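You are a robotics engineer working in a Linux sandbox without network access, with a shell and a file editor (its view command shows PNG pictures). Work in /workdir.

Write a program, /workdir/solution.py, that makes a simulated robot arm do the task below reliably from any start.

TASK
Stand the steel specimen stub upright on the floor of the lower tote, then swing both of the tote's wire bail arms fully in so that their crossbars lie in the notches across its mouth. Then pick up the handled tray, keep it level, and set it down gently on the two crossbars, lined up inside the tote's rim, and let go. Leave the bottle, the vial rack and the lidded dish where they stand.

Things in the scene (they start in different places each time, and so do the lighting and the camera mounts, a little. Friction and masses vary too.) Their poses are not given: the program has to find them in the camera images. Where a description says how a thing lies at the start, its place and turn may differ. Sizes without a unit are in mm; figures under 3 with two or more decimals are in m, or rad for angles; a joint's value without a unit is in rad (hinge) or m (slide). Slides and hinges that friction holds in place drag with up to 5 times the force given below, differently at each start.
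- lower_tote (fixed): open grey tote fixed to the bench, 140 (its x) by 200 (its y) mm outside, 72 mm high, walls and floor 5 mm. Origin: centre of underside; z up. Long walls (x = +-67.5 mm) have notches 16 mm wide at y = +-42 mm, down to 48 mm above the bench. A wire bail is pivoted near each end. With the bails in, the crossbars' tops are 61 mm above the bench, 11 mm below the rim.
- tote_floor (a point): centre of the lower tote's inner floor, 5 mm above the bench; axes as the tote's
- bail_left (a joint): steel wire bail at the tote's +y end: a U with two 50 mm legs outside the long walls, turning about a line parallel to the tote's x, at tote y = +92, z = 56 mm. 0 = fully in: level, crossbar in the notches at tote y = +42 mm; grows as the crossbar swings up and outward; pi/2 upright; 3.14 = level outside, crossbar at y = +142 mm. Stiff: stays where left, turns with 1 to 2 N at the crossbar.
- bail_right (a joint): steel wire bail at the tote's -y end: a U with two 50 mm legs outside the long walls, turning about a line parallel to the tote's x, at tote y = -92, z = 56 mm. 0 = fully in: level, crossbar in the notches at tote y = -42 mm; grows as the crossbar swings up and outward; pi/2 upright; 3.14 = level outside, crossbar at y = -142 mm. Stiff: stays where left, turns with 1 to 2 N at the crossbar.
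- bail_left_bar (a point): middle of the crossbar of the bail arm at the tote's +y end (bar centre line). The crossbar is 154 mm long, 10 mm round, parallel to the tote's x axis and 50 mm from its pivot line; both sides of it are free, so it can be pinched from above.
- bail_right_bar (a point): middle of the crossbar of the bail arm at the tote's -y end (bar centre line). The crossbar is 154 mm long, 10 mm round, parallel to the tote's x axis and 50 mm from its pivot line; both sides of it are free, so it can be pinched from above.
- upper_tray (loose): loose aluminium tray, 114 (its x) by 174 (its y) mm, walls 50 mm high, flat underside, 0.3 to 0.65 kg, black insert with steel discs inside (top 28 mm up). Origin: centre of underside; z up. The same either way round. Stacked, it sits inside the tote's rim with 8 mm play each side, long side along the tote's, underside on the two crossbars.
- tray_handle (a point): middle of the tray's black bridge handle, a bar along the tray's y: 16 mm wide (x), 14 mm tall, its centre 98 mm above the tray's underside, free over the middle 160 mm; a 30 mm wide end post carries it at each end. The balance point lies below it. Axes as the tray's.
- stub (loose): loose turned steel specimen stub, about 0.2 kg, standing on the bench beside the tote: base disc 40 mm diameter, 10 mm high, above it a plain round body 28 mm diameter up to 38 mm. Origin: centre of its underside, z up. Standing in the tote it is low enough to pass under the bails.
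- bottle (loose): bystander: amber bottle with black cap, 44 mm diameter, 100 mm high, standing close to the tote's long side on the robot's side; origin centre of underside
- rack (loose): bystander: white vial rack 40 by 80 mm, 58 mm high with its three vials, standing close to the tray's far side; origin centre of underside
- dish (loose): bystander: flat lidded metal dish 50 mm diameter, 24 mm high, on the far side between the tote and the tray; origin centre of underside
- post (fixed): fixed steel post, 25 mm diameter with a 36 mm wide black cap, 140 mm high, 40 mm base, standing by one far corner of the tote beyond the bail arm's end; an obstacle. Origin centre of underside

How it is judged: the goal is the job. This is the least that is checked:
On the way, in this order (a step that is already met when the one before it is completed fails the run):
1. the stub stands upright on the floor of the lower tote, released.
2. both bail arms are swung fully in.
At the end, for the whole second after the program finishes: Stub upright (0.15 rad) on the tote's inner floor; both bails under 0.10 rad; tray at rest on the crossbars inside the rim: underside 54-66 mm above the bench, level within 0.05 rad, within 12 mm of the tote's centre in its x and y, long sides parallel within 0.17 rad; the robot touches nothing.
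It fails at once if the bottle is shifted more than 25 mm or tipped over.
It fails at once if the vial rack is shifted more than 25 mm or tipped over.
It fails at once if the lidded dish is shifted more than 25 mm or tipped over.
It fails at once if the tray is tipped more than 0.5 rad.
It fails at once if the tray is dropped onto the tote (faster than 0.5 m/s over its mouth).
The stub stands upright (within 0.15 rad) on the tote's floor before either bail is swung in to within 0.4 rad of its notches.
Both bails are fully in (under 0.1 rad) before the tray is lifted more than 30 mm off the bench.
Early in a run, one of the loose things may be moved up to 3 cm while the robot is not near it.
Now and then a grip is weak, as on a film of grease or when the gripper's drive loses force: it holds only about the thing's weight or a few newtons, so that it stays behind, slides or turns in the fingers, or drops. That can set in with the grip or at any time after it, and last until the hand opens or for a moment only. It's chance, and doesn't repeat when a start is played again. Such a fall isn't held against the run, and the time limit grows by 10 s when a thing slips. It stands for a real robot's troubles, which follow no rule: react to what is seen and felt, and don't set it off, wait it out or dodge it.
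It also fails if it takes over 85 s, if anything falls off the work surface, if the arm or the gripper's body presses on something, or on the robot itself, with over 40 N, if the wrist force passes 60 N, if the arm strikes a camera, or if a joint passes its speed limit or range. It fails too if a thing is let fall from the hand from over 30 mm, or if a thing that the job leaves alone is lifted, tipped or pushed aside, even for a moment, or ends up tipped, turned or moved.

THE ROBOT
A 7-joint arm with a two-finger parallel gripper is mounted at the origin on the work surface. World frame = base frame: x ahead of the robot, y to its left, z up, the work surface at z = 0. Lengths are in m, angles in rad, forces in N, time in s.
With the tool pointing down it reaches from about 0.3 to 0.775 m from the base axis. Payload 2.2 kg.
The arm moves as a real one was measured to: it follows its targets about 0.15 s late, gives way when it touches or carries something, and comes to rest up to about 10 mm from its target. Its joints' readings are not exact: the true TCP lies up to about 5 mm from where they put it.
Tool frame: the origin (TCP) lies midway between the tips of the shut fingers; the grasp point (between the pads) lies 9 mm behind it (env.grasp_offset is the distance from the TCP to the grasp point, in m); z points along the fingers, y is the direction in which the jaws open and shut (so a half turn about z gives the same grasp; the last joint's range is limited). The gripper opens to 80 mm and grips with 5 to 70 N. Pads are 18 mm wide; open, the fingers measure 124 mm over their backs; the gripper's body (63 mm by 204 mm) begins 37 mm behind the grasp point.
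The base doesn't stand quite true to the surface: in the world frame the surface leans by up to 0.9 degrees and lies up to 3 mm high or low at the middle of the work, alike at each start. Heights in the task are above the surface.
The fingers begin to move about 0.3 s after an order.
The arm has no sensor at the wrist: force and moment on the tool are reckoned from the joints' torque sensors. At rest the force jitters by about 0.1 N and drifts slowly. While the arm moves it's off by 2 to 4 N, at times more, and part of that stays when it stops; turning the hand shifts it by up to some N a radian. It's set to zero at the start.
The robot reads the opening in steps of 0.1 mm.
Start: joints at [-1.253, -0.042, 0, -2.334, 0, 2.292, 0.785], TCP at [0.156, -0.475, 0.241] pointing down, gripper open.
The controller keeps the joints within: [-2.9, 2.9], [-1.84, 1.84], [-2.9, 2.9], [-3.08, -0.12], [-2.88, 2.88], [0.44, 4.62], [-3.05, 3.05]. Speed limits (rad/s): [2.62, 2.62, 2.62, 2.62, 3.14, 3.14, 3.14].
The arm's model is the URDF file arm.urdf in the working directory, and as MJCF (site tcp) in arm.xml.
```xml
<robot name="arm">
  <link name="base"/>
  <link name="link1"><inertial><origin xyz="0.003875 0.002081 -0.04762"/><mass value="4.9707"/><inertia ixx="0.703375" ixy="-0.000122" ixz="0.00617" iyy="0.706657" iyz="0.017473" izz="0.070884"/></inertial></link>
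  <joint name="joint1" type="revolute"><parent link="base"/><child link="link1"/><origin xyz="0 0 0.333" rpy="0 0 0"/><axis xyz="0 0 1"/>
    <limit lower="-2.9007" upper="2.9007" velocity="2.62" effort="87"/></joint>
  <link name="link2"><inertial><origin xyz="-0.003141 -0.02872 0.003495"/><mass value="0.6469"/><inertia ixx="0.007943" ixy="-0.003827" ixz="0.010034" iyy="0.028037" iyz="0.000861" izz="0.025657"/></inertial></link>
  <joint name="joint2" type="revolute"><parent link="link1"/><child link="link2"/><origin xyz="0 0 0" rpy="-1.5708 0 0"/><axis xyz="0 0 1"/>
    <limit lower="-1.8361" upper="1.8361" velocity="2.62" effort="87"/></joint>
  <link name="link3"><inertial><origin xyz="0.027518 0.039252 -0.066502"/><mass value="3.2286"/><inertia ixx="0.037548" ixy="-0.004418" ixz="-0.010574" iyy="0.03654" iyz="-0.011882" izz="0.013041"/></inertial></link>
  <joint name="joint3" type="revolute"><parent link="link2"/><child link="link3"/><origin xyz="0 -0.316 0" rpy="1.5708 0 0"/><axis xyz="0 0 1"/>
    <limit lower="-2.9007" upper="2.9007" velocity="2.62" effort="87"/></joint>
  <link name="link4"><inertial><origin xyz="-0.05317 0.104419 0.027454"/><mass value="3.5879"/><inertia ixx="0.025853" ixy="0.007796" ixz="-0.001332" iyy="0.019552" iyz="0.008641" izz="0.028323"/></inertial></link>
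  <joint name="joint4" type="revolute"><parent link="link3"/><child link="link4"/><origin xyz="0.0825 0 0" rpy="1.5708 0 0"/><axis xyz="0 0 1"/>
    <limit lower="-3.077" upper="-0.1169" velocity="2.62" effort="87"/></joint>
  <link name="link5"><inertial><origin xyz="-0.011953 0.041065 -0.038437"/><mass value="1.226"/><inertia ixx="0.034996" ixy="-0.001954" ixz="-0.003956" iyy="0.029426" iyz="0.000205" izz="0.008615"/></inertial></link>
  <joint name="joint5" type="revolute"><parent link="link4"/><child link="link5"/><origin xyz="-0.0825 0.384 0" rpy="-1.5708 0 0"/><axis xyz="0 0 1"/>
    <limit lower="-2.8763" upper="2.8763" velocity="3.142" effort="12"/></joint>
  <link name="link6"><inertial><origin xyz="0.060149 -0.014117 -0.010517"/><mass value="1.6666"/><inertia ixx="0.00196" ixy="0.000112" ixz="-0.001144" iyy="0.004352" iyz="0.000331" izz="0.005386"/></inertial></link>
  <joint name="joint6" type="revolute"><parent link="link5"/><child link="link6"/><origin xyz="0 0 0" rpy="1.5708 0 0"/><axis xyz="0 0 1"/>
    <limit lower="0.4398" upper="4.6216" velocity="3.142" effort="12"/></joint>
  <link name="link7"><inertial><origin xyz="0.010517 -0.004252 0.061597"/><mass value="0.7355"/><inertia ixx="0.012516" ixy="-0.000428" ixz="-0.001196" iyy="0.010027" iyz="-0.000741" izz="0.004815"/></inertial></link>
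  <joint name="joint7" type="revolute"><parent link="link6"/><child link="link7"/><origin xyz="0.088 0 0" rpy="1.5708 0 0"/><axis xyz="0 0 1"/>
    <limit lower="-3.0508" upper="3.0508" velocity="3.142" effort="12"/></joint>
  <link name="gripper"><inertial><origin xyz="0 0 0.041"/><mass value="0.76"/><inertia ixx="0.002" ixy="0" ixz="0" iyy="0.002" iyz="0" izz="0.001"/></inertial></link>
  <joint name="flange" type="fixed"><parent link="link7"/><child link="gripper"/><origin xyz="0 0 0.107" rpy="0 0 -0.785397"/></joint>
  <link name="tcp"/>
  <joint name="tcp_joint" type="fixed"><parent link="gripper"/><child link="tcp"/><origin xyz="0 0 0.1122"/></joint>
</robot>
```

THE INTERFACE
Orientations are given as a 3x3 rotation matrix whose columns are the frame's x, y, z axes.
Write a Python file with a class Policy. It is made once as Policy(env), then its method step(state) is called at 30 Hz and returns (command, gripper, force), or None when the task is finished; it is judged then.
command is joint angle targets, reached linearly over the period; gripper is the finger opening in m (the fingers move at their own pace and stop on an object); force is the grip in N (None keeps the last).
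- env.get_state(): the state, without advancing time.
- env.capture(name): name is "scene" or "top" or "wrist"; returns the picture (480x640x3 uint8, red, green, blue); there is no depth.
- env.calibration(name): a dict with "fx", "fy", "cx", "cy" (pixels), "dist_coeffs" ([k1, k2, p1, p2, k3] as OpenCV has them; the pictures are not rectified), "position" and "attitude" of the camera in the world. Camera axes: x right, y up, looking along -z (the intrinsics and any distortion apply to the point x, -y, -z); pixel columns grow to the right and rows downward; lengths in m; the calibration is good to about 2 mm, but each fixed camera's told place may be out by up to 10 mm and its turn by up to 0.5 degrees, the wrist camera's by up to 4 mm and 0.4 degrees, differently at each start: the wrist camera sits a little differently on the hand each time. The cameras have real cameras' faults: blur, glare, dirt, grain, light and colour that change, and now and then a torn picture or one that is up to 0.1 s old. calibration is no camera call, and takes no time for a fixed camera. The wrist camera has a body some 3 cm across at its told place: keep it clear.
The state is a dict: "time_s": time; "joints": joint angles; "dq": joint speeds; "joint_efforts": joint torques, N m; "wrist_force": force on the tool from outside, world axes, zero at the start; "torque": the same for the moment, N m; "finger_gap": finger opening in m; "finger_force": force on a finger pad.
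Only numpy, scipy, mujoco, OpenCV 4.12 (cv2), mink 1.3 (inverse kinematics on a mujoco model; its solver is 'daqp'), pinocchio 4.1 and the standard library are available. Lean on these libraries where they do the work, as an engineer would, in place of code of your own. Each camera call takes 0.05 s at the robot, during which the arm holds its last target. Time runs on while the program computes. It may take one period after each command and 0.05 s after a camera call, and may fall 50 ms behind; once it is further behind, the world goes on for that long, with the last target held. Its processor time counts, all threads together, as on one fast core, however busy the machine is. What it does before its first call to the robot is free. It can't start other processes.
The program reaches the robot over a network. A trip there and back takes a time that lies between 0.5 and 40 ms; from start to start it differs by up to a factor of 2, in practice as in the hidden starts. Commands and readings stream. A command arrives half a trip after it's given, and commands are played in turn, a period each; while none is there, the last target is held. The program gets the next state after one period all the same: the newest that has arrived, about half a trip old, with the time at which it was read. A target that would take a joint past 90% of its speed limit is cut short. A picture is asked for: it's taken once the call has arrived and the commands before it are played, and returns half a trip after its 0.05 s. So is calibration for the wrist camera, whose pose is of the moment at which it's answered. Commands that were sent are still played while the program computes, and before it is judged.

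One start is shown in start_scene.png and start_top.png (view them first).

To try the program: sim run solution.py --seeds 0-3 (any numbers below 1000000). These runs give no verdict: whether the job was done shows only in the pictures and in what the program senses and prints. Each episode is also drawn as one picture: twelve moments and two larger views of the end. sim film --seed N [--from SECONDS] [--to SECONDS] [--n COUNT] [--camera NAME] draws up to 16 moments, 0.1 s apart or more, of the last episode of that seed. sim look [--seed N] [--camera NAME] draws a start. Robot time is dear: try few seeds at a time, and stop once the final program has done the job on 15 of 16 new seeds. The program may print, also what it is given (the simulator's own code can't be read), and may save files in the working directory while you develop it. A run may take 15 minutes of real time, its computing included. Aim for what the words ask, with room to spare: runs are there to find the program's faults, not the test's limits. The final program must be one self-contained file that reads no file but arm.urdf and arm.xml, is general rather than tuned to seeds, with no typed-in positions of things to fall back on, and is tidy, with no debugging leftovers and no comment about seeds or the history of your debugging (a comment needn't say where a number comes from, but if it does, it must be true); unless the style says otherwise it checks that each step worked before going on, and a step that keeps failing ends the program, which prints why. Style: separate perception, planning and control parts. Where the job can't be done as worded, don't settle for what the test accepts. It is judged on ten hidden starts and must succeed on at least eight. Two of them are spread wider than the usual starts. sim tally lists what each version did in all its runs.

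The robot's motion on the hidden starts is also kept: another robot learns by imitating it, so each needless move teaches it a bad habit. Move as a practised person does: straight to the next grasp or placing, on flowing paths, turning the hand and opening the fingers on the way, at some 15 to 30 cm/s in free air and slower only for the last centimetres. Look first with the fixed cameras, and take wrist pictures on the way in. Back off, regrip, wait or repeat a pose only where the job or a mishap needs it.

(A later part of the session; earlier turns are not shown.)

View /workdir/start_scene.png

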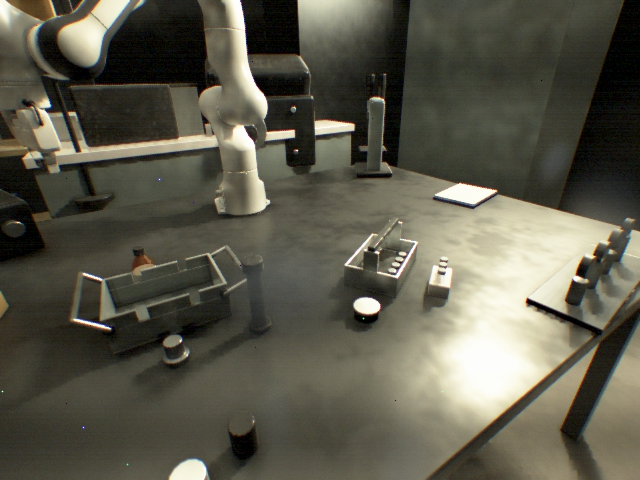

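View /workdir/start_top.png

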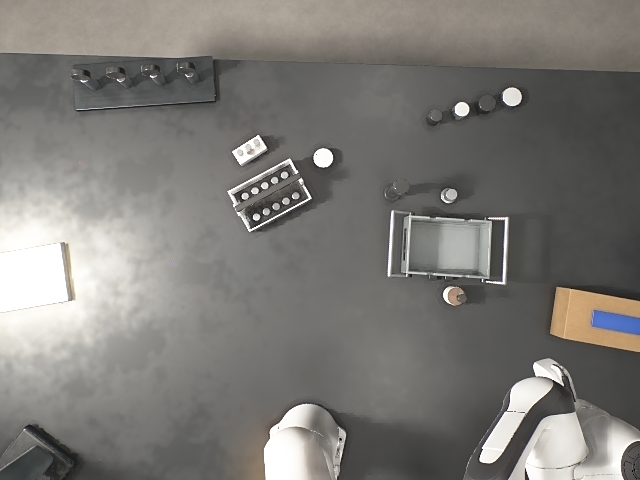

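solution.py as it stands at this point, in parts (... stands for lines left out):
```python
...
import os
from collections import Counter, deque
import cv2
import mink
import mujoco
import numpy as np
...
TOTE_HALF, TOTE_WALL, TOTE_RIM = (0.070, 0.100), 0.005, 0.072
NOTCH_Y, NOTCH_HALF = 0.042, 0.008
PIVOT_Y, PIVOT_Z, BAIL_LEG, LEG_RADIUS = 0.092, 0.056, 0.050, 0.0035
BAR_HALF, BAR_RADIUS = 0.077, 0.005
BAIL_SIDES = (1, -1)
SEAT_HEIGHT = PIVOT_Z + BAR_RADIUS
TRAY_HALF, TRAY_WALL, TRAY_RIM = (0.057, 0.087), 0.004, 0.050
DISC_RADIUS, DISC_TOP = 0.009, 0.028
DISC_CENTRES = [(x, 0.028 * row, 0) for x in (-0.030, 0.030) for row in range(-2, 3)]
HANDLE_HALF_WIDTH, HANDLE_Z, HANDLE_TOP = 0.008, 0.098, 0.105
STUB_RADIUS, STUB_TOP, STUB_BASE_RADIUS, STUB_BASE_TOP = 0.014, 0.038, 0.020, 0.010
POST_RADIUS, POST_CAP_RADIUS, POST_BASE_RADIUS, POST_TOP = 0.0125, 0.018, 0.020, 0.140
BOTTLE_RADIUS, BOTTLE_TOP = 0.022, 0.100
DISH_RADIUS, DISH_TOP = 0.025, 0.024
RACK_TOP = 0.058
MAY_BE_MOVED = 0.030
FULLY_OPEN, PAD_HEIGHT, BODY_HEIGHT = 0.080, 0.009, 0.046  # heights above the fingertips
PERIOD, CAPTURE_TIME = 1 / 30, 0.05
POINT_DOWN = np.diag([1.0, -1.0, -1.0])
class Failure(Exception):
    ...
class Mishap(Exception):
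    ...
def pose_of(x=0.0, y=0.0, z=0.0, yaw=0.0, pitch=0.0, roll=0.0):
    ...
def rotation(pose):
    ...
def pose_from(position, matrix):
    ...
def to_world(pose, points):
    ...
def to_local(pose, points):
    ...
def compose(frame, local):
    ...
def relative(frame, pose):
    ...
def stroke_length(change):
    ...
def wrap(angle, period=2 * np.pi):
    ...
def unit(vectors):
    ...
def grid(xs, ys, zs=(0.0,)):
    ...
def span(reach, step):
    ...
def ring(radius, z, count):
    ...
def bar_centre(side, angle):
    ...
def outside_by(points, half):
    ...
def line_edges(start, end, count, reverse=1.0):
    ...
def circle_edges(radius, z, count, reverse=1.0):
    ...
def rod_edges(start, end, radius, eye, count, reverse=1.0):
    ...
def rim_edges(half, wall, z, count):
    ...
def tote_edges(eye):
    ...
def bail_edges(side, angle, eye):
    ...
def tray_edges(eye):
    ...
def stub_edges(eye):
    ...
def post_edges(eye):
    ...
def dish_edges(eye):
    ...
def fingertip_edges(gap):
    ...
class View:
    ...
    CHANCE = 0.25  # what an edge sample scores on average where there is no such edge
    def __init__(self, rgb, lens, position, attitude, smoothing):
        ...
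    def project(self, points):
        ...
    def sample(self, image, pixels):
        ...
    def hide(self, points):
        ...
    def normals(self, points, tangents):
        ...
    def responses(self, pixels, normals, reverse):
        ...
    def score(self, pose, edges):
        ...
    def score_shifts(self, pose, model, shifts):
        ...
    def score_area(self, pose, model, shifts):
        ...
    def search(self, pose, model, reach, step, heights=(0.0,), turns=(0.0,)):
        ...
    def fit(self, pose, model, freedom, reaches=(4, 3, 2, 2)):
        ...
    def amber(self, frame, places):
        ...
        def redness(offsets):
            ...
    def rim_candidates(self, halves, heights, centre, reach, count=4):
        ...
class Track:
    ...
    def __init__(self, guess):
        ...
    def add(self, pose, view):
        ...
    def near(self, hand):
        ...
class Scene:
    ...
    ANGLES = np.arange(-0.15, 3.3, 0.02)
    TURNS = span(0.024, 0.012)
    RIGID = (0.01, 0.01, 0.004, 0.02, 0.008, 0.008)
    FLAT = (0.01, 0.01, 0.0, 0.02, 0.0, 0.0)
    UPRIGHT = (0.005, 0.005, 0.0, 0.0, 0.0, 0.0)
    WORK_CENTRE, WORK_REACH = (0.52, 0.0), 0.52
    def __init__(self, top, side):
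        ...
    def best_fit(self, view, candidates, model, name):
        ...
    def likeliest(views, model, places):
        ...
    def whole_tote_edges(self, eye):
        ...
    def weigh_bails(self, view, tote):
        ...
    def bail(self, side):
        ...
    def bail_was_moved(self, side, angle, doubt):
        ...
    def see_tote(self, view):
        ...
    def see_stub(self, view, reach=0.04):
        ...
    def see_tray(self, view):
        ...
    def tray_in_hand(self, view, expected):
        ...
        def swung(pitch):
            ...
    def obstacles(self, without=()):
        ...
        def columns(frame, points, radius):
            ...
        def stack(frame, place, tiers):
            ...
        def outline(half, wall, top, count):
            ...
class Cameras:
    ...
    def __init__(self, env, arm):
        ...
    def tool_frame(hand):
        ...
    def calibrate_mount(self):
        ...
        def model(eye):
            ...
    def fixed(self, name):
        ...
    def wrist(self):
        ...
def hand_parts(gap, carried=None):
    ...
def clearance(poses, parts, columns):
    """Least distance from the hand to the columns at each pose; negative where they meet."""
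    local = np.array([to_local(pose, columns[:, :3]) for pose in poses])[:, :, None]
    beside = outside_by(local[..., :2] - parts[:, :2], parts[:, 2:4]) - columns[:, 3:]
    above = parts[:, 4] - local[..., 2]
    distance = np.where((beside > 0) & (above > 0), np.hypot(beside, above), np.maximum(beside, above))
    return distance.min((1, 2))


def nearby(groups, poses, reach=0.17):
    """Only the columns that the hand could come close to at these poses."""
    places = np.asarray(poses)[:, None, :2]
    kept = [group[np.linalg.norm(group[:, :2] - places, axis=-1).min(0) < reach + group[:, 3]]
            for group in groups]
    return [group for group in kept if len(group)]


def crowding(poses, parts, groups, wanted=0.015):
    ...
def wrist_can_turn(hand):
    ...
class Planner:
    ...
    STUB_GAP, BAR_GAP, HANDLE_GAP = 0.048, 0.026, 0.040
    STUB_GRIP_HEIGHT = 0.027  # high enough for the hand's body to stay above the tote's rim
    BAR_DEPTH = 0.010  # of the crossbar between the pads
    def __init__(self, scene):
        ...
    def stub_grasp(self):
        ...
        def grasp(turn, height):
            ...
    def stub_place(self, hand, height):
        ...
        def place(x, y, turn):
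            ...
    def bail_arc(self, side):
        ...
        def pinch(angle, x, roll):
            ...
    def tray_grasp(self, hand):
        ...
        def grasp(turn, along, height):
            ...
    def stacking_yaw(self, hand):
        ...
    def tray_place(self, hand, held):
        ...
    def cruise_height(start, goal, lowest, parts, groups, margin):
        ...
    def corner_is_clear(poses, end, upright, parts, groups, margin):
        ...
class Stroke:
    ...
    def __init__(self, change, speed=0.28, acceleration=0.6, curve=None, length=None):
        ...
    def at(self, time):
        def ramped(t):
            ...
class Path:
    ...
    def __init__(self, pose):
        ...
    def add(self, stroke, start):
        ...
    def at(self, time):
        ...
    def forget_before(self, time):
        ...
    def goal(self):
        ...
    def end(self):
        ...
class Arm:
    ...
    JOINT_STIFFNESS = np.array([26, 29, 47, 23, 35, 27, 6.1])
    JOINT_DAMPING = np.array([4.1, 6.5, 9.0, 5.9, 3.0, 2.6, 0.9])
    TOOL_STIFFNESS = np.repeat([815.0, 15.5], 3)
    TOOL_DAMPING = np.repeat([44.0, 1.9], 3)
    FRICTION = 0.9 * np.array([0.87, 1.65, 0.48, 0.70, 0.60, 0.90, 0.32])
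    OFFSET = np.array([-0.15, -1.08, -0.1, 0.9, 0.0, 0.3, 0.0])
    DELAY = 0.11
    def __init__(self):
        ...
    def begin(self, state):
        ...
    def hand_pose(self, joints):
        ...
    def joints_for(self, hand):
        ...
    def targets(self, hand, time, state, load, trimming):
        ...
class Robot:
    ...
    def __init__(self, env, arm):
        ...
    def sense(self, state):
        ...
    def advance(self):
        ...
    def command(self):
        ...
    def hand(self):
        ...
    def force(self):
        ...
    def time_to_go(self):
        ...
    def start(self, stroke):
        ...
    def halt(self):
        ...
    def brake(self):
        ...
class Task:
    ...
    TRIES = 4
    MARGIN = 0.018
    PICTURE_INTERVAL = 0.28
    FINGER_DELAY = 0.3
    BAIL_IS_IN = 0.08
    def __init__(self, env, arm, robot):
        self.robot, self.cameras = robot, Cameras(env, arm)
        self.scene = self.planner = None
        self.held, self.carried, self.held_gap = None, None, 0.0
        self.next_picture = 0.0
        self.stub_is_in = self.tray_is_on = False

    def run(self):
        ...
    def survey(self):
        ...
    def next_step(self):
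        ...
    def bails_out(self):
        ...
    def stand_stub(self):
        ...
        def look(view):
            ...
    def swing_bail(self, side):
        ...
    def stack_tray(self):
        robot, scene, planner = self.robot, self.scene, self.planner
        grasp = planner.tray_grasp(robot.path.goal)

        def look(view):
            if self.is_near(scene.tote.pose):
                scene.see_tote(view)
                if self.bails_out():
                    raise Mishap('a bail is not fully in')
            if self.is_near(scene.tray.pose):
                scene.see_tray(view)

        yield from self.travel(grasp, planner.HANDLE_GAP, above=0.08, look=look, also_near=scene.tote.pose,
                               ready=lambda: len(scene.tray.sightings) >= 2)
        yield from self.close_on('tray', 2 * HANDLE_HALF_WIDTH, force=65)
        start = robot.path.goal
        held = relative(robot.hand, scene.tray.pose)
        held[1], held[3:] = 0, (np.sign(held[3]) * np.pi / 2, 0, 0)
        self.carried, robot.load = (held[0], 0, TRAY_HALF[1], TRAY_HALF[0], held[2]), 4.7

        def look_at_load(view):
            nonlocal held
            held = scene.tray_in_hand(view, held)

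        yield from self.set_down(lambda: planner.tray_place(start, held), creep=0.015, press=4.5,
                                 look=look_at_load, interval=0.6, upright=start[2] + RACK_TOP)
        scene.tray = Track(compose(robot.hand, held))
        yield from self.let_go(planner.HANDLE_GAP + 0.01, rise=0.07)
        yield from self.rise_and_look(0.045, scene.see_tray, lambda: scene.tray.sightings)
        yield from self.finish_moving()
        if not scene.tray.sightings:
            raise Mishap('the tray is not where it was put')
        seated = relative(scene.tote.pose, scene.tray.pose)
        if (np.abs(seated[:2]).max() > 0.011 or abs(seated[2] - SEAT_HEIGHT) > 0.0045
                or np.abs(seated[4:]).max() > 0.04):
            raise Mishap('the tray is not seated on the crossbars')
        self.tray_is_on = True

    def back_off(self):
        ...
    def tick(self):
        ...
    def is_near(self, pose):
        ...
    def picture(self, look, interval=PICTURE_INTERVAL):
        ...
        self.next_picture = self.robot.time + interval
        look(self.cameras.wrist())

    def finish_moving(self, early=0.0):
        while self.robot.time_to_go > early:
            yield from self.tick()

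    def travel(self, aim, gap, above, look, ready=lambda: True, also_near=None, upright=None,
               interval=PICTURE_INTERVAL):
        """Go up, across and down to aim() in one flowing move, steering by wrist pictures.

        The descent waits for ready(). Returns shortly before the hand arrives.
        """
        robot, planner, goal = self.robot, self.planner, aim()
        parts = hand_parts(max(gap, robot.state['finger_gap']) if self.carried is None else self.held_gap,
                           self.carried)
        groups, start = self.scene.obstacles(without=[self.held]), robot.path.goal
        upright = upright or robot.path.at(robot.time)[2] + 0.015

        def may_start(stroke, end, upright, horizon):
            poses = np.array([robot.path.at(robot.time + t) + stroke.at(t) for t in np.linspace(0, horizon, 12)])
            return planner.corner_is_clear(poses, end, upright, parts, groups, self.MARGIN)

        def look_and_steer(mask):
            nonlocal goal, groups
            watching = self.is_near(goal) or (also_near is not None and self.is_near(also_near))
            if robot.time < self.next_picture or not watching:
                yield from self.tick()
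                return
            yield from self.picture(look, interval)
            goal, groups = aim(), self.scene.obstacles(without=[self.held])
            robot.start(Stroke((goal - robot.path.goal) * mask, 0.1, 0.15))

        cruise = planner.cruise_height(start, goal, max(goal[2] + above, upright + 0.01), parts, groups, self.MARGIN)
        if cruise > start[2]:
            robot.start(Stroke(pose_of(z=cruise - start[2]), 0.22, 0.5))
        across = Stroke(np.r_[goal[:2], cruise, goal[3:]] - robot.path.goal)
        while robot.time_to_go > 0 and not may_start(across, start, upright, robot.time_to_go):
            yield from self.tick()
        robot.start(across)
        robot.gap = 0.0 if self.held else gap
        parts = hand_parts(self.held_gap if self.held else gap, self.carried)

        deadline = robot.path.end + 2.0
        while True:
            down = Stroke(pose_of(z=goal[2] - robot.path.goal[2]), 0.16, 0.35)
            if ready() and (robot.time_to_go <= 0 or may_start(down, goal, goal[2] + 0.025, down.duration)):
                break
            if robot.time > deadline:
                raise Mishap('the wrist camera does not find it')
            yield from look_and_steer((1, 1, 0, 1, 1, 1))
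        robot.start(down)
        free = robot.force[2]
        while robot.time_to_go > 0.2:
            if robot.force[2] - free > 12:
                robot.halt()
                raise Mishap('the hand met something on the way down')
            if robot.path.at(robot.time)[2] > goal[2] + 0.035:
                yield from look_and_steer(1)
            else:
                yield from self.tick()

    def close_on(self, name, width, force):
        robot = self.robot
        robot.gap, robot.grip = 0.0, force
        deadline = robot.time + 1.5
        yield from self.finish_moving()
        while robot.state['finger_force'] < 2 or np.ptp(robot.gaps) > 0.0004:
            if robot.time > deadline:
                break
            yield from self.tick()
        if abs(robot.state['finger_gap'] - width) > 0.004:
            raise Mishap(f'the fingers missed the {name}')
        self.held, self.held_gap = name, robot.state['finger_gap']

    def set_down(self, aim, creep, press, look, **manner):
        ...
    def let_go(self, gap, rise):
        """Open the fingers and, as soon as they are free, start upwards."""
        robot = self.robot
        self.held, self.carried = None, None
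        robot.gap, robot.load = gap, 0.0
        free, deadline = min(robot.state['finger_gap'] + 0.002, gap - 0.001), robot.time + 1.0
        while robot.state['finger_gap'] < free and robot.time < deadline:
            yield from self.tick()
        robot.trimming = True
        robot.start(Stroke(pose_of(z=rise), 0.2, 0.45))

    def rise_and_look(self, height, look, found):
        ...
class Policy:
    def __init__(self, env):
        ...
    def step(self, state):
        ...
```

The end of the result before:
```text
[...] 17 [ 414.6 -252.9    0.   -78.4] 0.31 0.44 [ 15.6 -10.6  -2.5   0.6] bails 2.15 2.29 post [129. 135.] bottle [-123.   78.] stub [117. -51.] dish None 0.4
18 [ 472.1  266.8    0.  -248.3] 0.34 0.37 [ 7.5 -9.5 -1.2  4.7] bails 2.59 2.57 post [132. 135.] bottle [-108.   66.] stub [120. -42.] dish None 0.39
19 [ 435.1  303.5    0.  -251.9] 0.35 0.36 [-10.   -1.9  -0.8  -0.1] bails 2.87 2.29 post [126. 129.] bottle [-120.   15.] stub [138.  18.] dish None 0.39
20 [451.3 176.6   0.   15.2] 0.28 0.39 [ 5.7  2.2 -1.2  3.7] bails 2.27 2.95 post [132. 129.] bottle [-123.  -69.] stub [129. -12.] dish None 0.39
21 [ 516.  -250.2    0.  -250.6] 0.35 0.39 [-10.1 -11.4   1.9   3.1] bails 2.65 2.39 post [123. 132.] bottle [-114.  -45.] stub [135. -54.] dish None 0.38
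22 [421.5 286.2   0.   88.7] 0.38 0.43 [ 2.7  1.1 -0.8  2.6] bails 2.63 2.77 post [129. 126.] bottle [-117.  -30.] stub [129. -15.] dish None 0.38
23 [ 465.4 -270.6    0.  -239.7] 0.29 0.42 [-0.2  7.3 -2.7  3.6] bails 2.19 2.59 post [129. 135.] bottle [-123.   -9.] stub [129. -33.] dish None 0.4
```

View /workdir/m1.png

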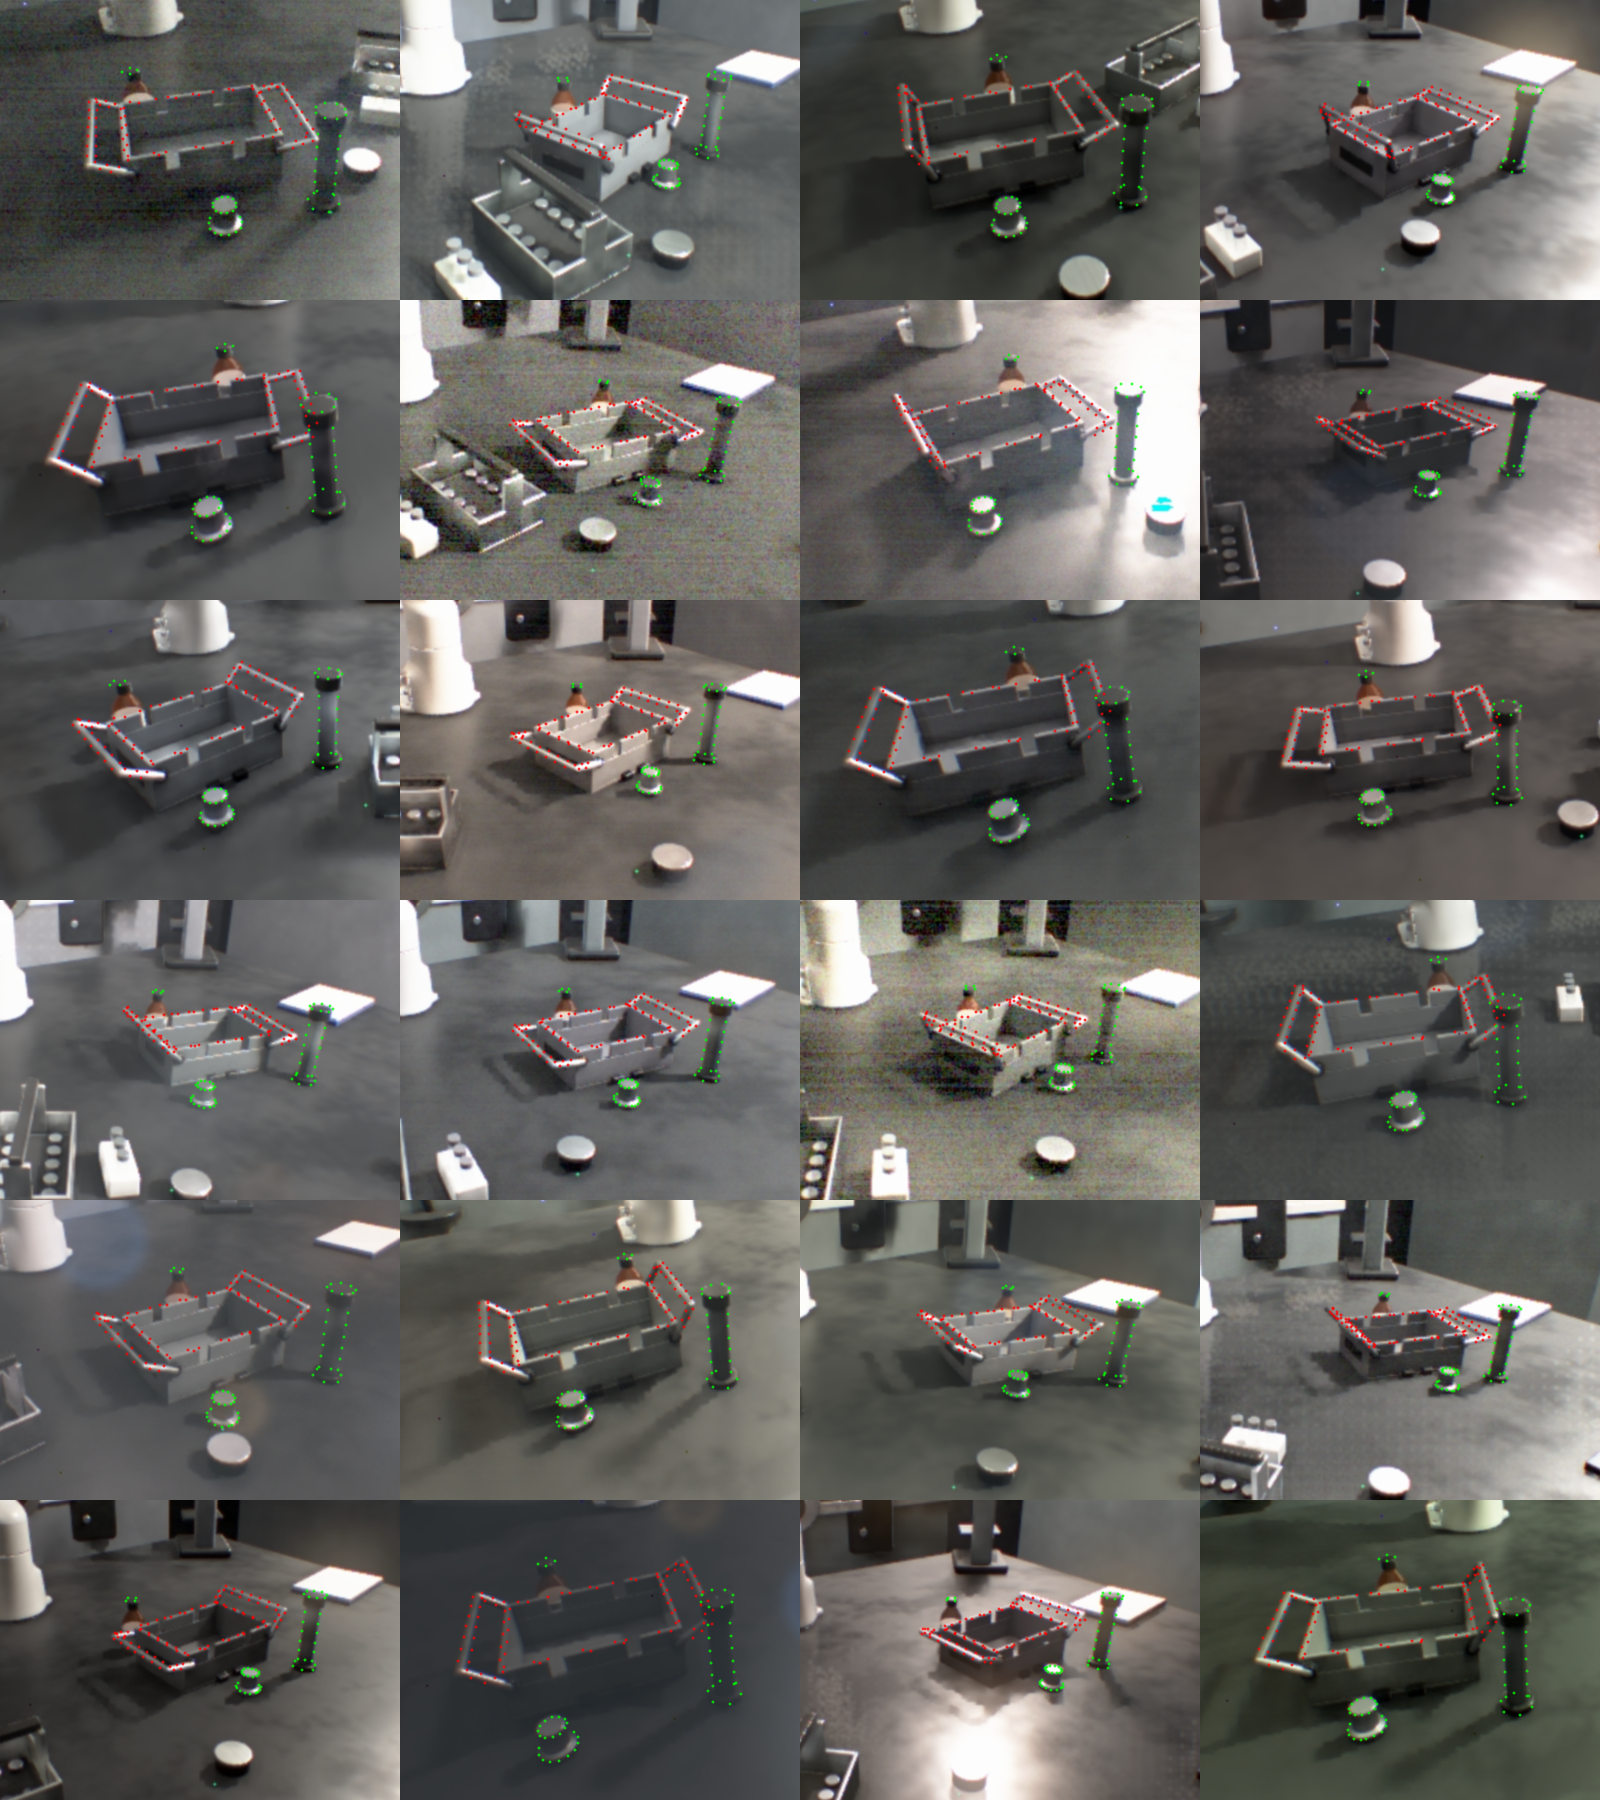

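```bash
cd /workdir; python - <<'E'
s=open('src/d_plan.py').read()
s=s.replace('''    kept = [group[np.linalg.norm(group[:, :2] - places, axis=-1).min(0) < reach + group[:, 3]]
            for group in groups]
    return [group for group in kept if len(group)]
''','''    return [group[np.linalg.norm(group[:, :2] - places, axis=-1).min(0) < reach + group[:, 3]]
            for group in groups]
''').replace('distance.min((1, 2))','distance.min((1, 2), initial=1.0)')
open('src/d_plan.py','w').write(s)
s=open('src/f_task.py').read()
s=s.replace('''also_near=None, upright=None,
               interval''','''also_near=None,
               interval''').replace('''        upright = upright or robot.path.at(robot.time)[2] + 0.015
''','').replace('upright + 0.01)','self.upright + 0.01)').replace('may_start(across, start, upright,','may_start(across, start, self.upright,')
s=s.replace('''look=look_at_load, interval=0.6, upright=start[2] + RACK_TOP)''','''look=look_at_load, interval=0.6)''').replace('''
        def look_at_load''','''        self.upright = start[2] + RACK_TOP

        def look_at_load''')
s=s.replace('''        self.held, self.held_gap = name, robot.state['finger_gap']
''','''        self.held, self.held_gap = name, robot.state['finger_gap']
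        self.upright = robot.hand[2] + 0.010
''').replace('''        robot.trimming = True
''','''        robot.trimming, self.upright = True, robot.hand[2] + 0.020
''').replace('''        self.next_picture = 0.0
''','''        self.upright = 0.0  # the hand leaves its last place vertically up to this height
        self.next_picture = 0.0
''')
open('src/f_task.py','w').write(s)
E
sh dev/build.sh; wc -l src/* solution.py; sim run traced.py --seeds 0
```

```text
   126 src/a_head.py
   251 src/b_vision.py
   229 src/c_scene.py
   151 src/d_plan.py
   180 src/e_control.py
   301 src/f_task.py
  1238 solution.py
  2476 total
seed 0: ran (21.02 s, 1.32 s of it while the program computed)
  peaks (forces smoothed over 0.04 s; joint_speed as a share of its limit): {'wrist_N': 9.34, 'joint_speed': 0.44}
  printed:
    5.4 Trying to stand the stub in the tote: the wrist camera does not find it.
    8.5 Trying to stand the stub in the tote: the wrist camera does not find it.
    16.2 Trying to stand the stub in the tote: the stub is not standing where it was put.
    19.3 Trying to stand the stub in the tote: the wrist camera does not find it.
    19.6 Stopped: could not stand the stub in the tote in 4 tries.
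    log 530_-115 tray [-1.035e+02  3.898e+02  3.000e-01 -6.053e+02  4.600e+00 -4.100e+00] bails 2.91 2.73
seed 0 drawn, picture: /workdir/pics/film_30_0.png
1 run
```

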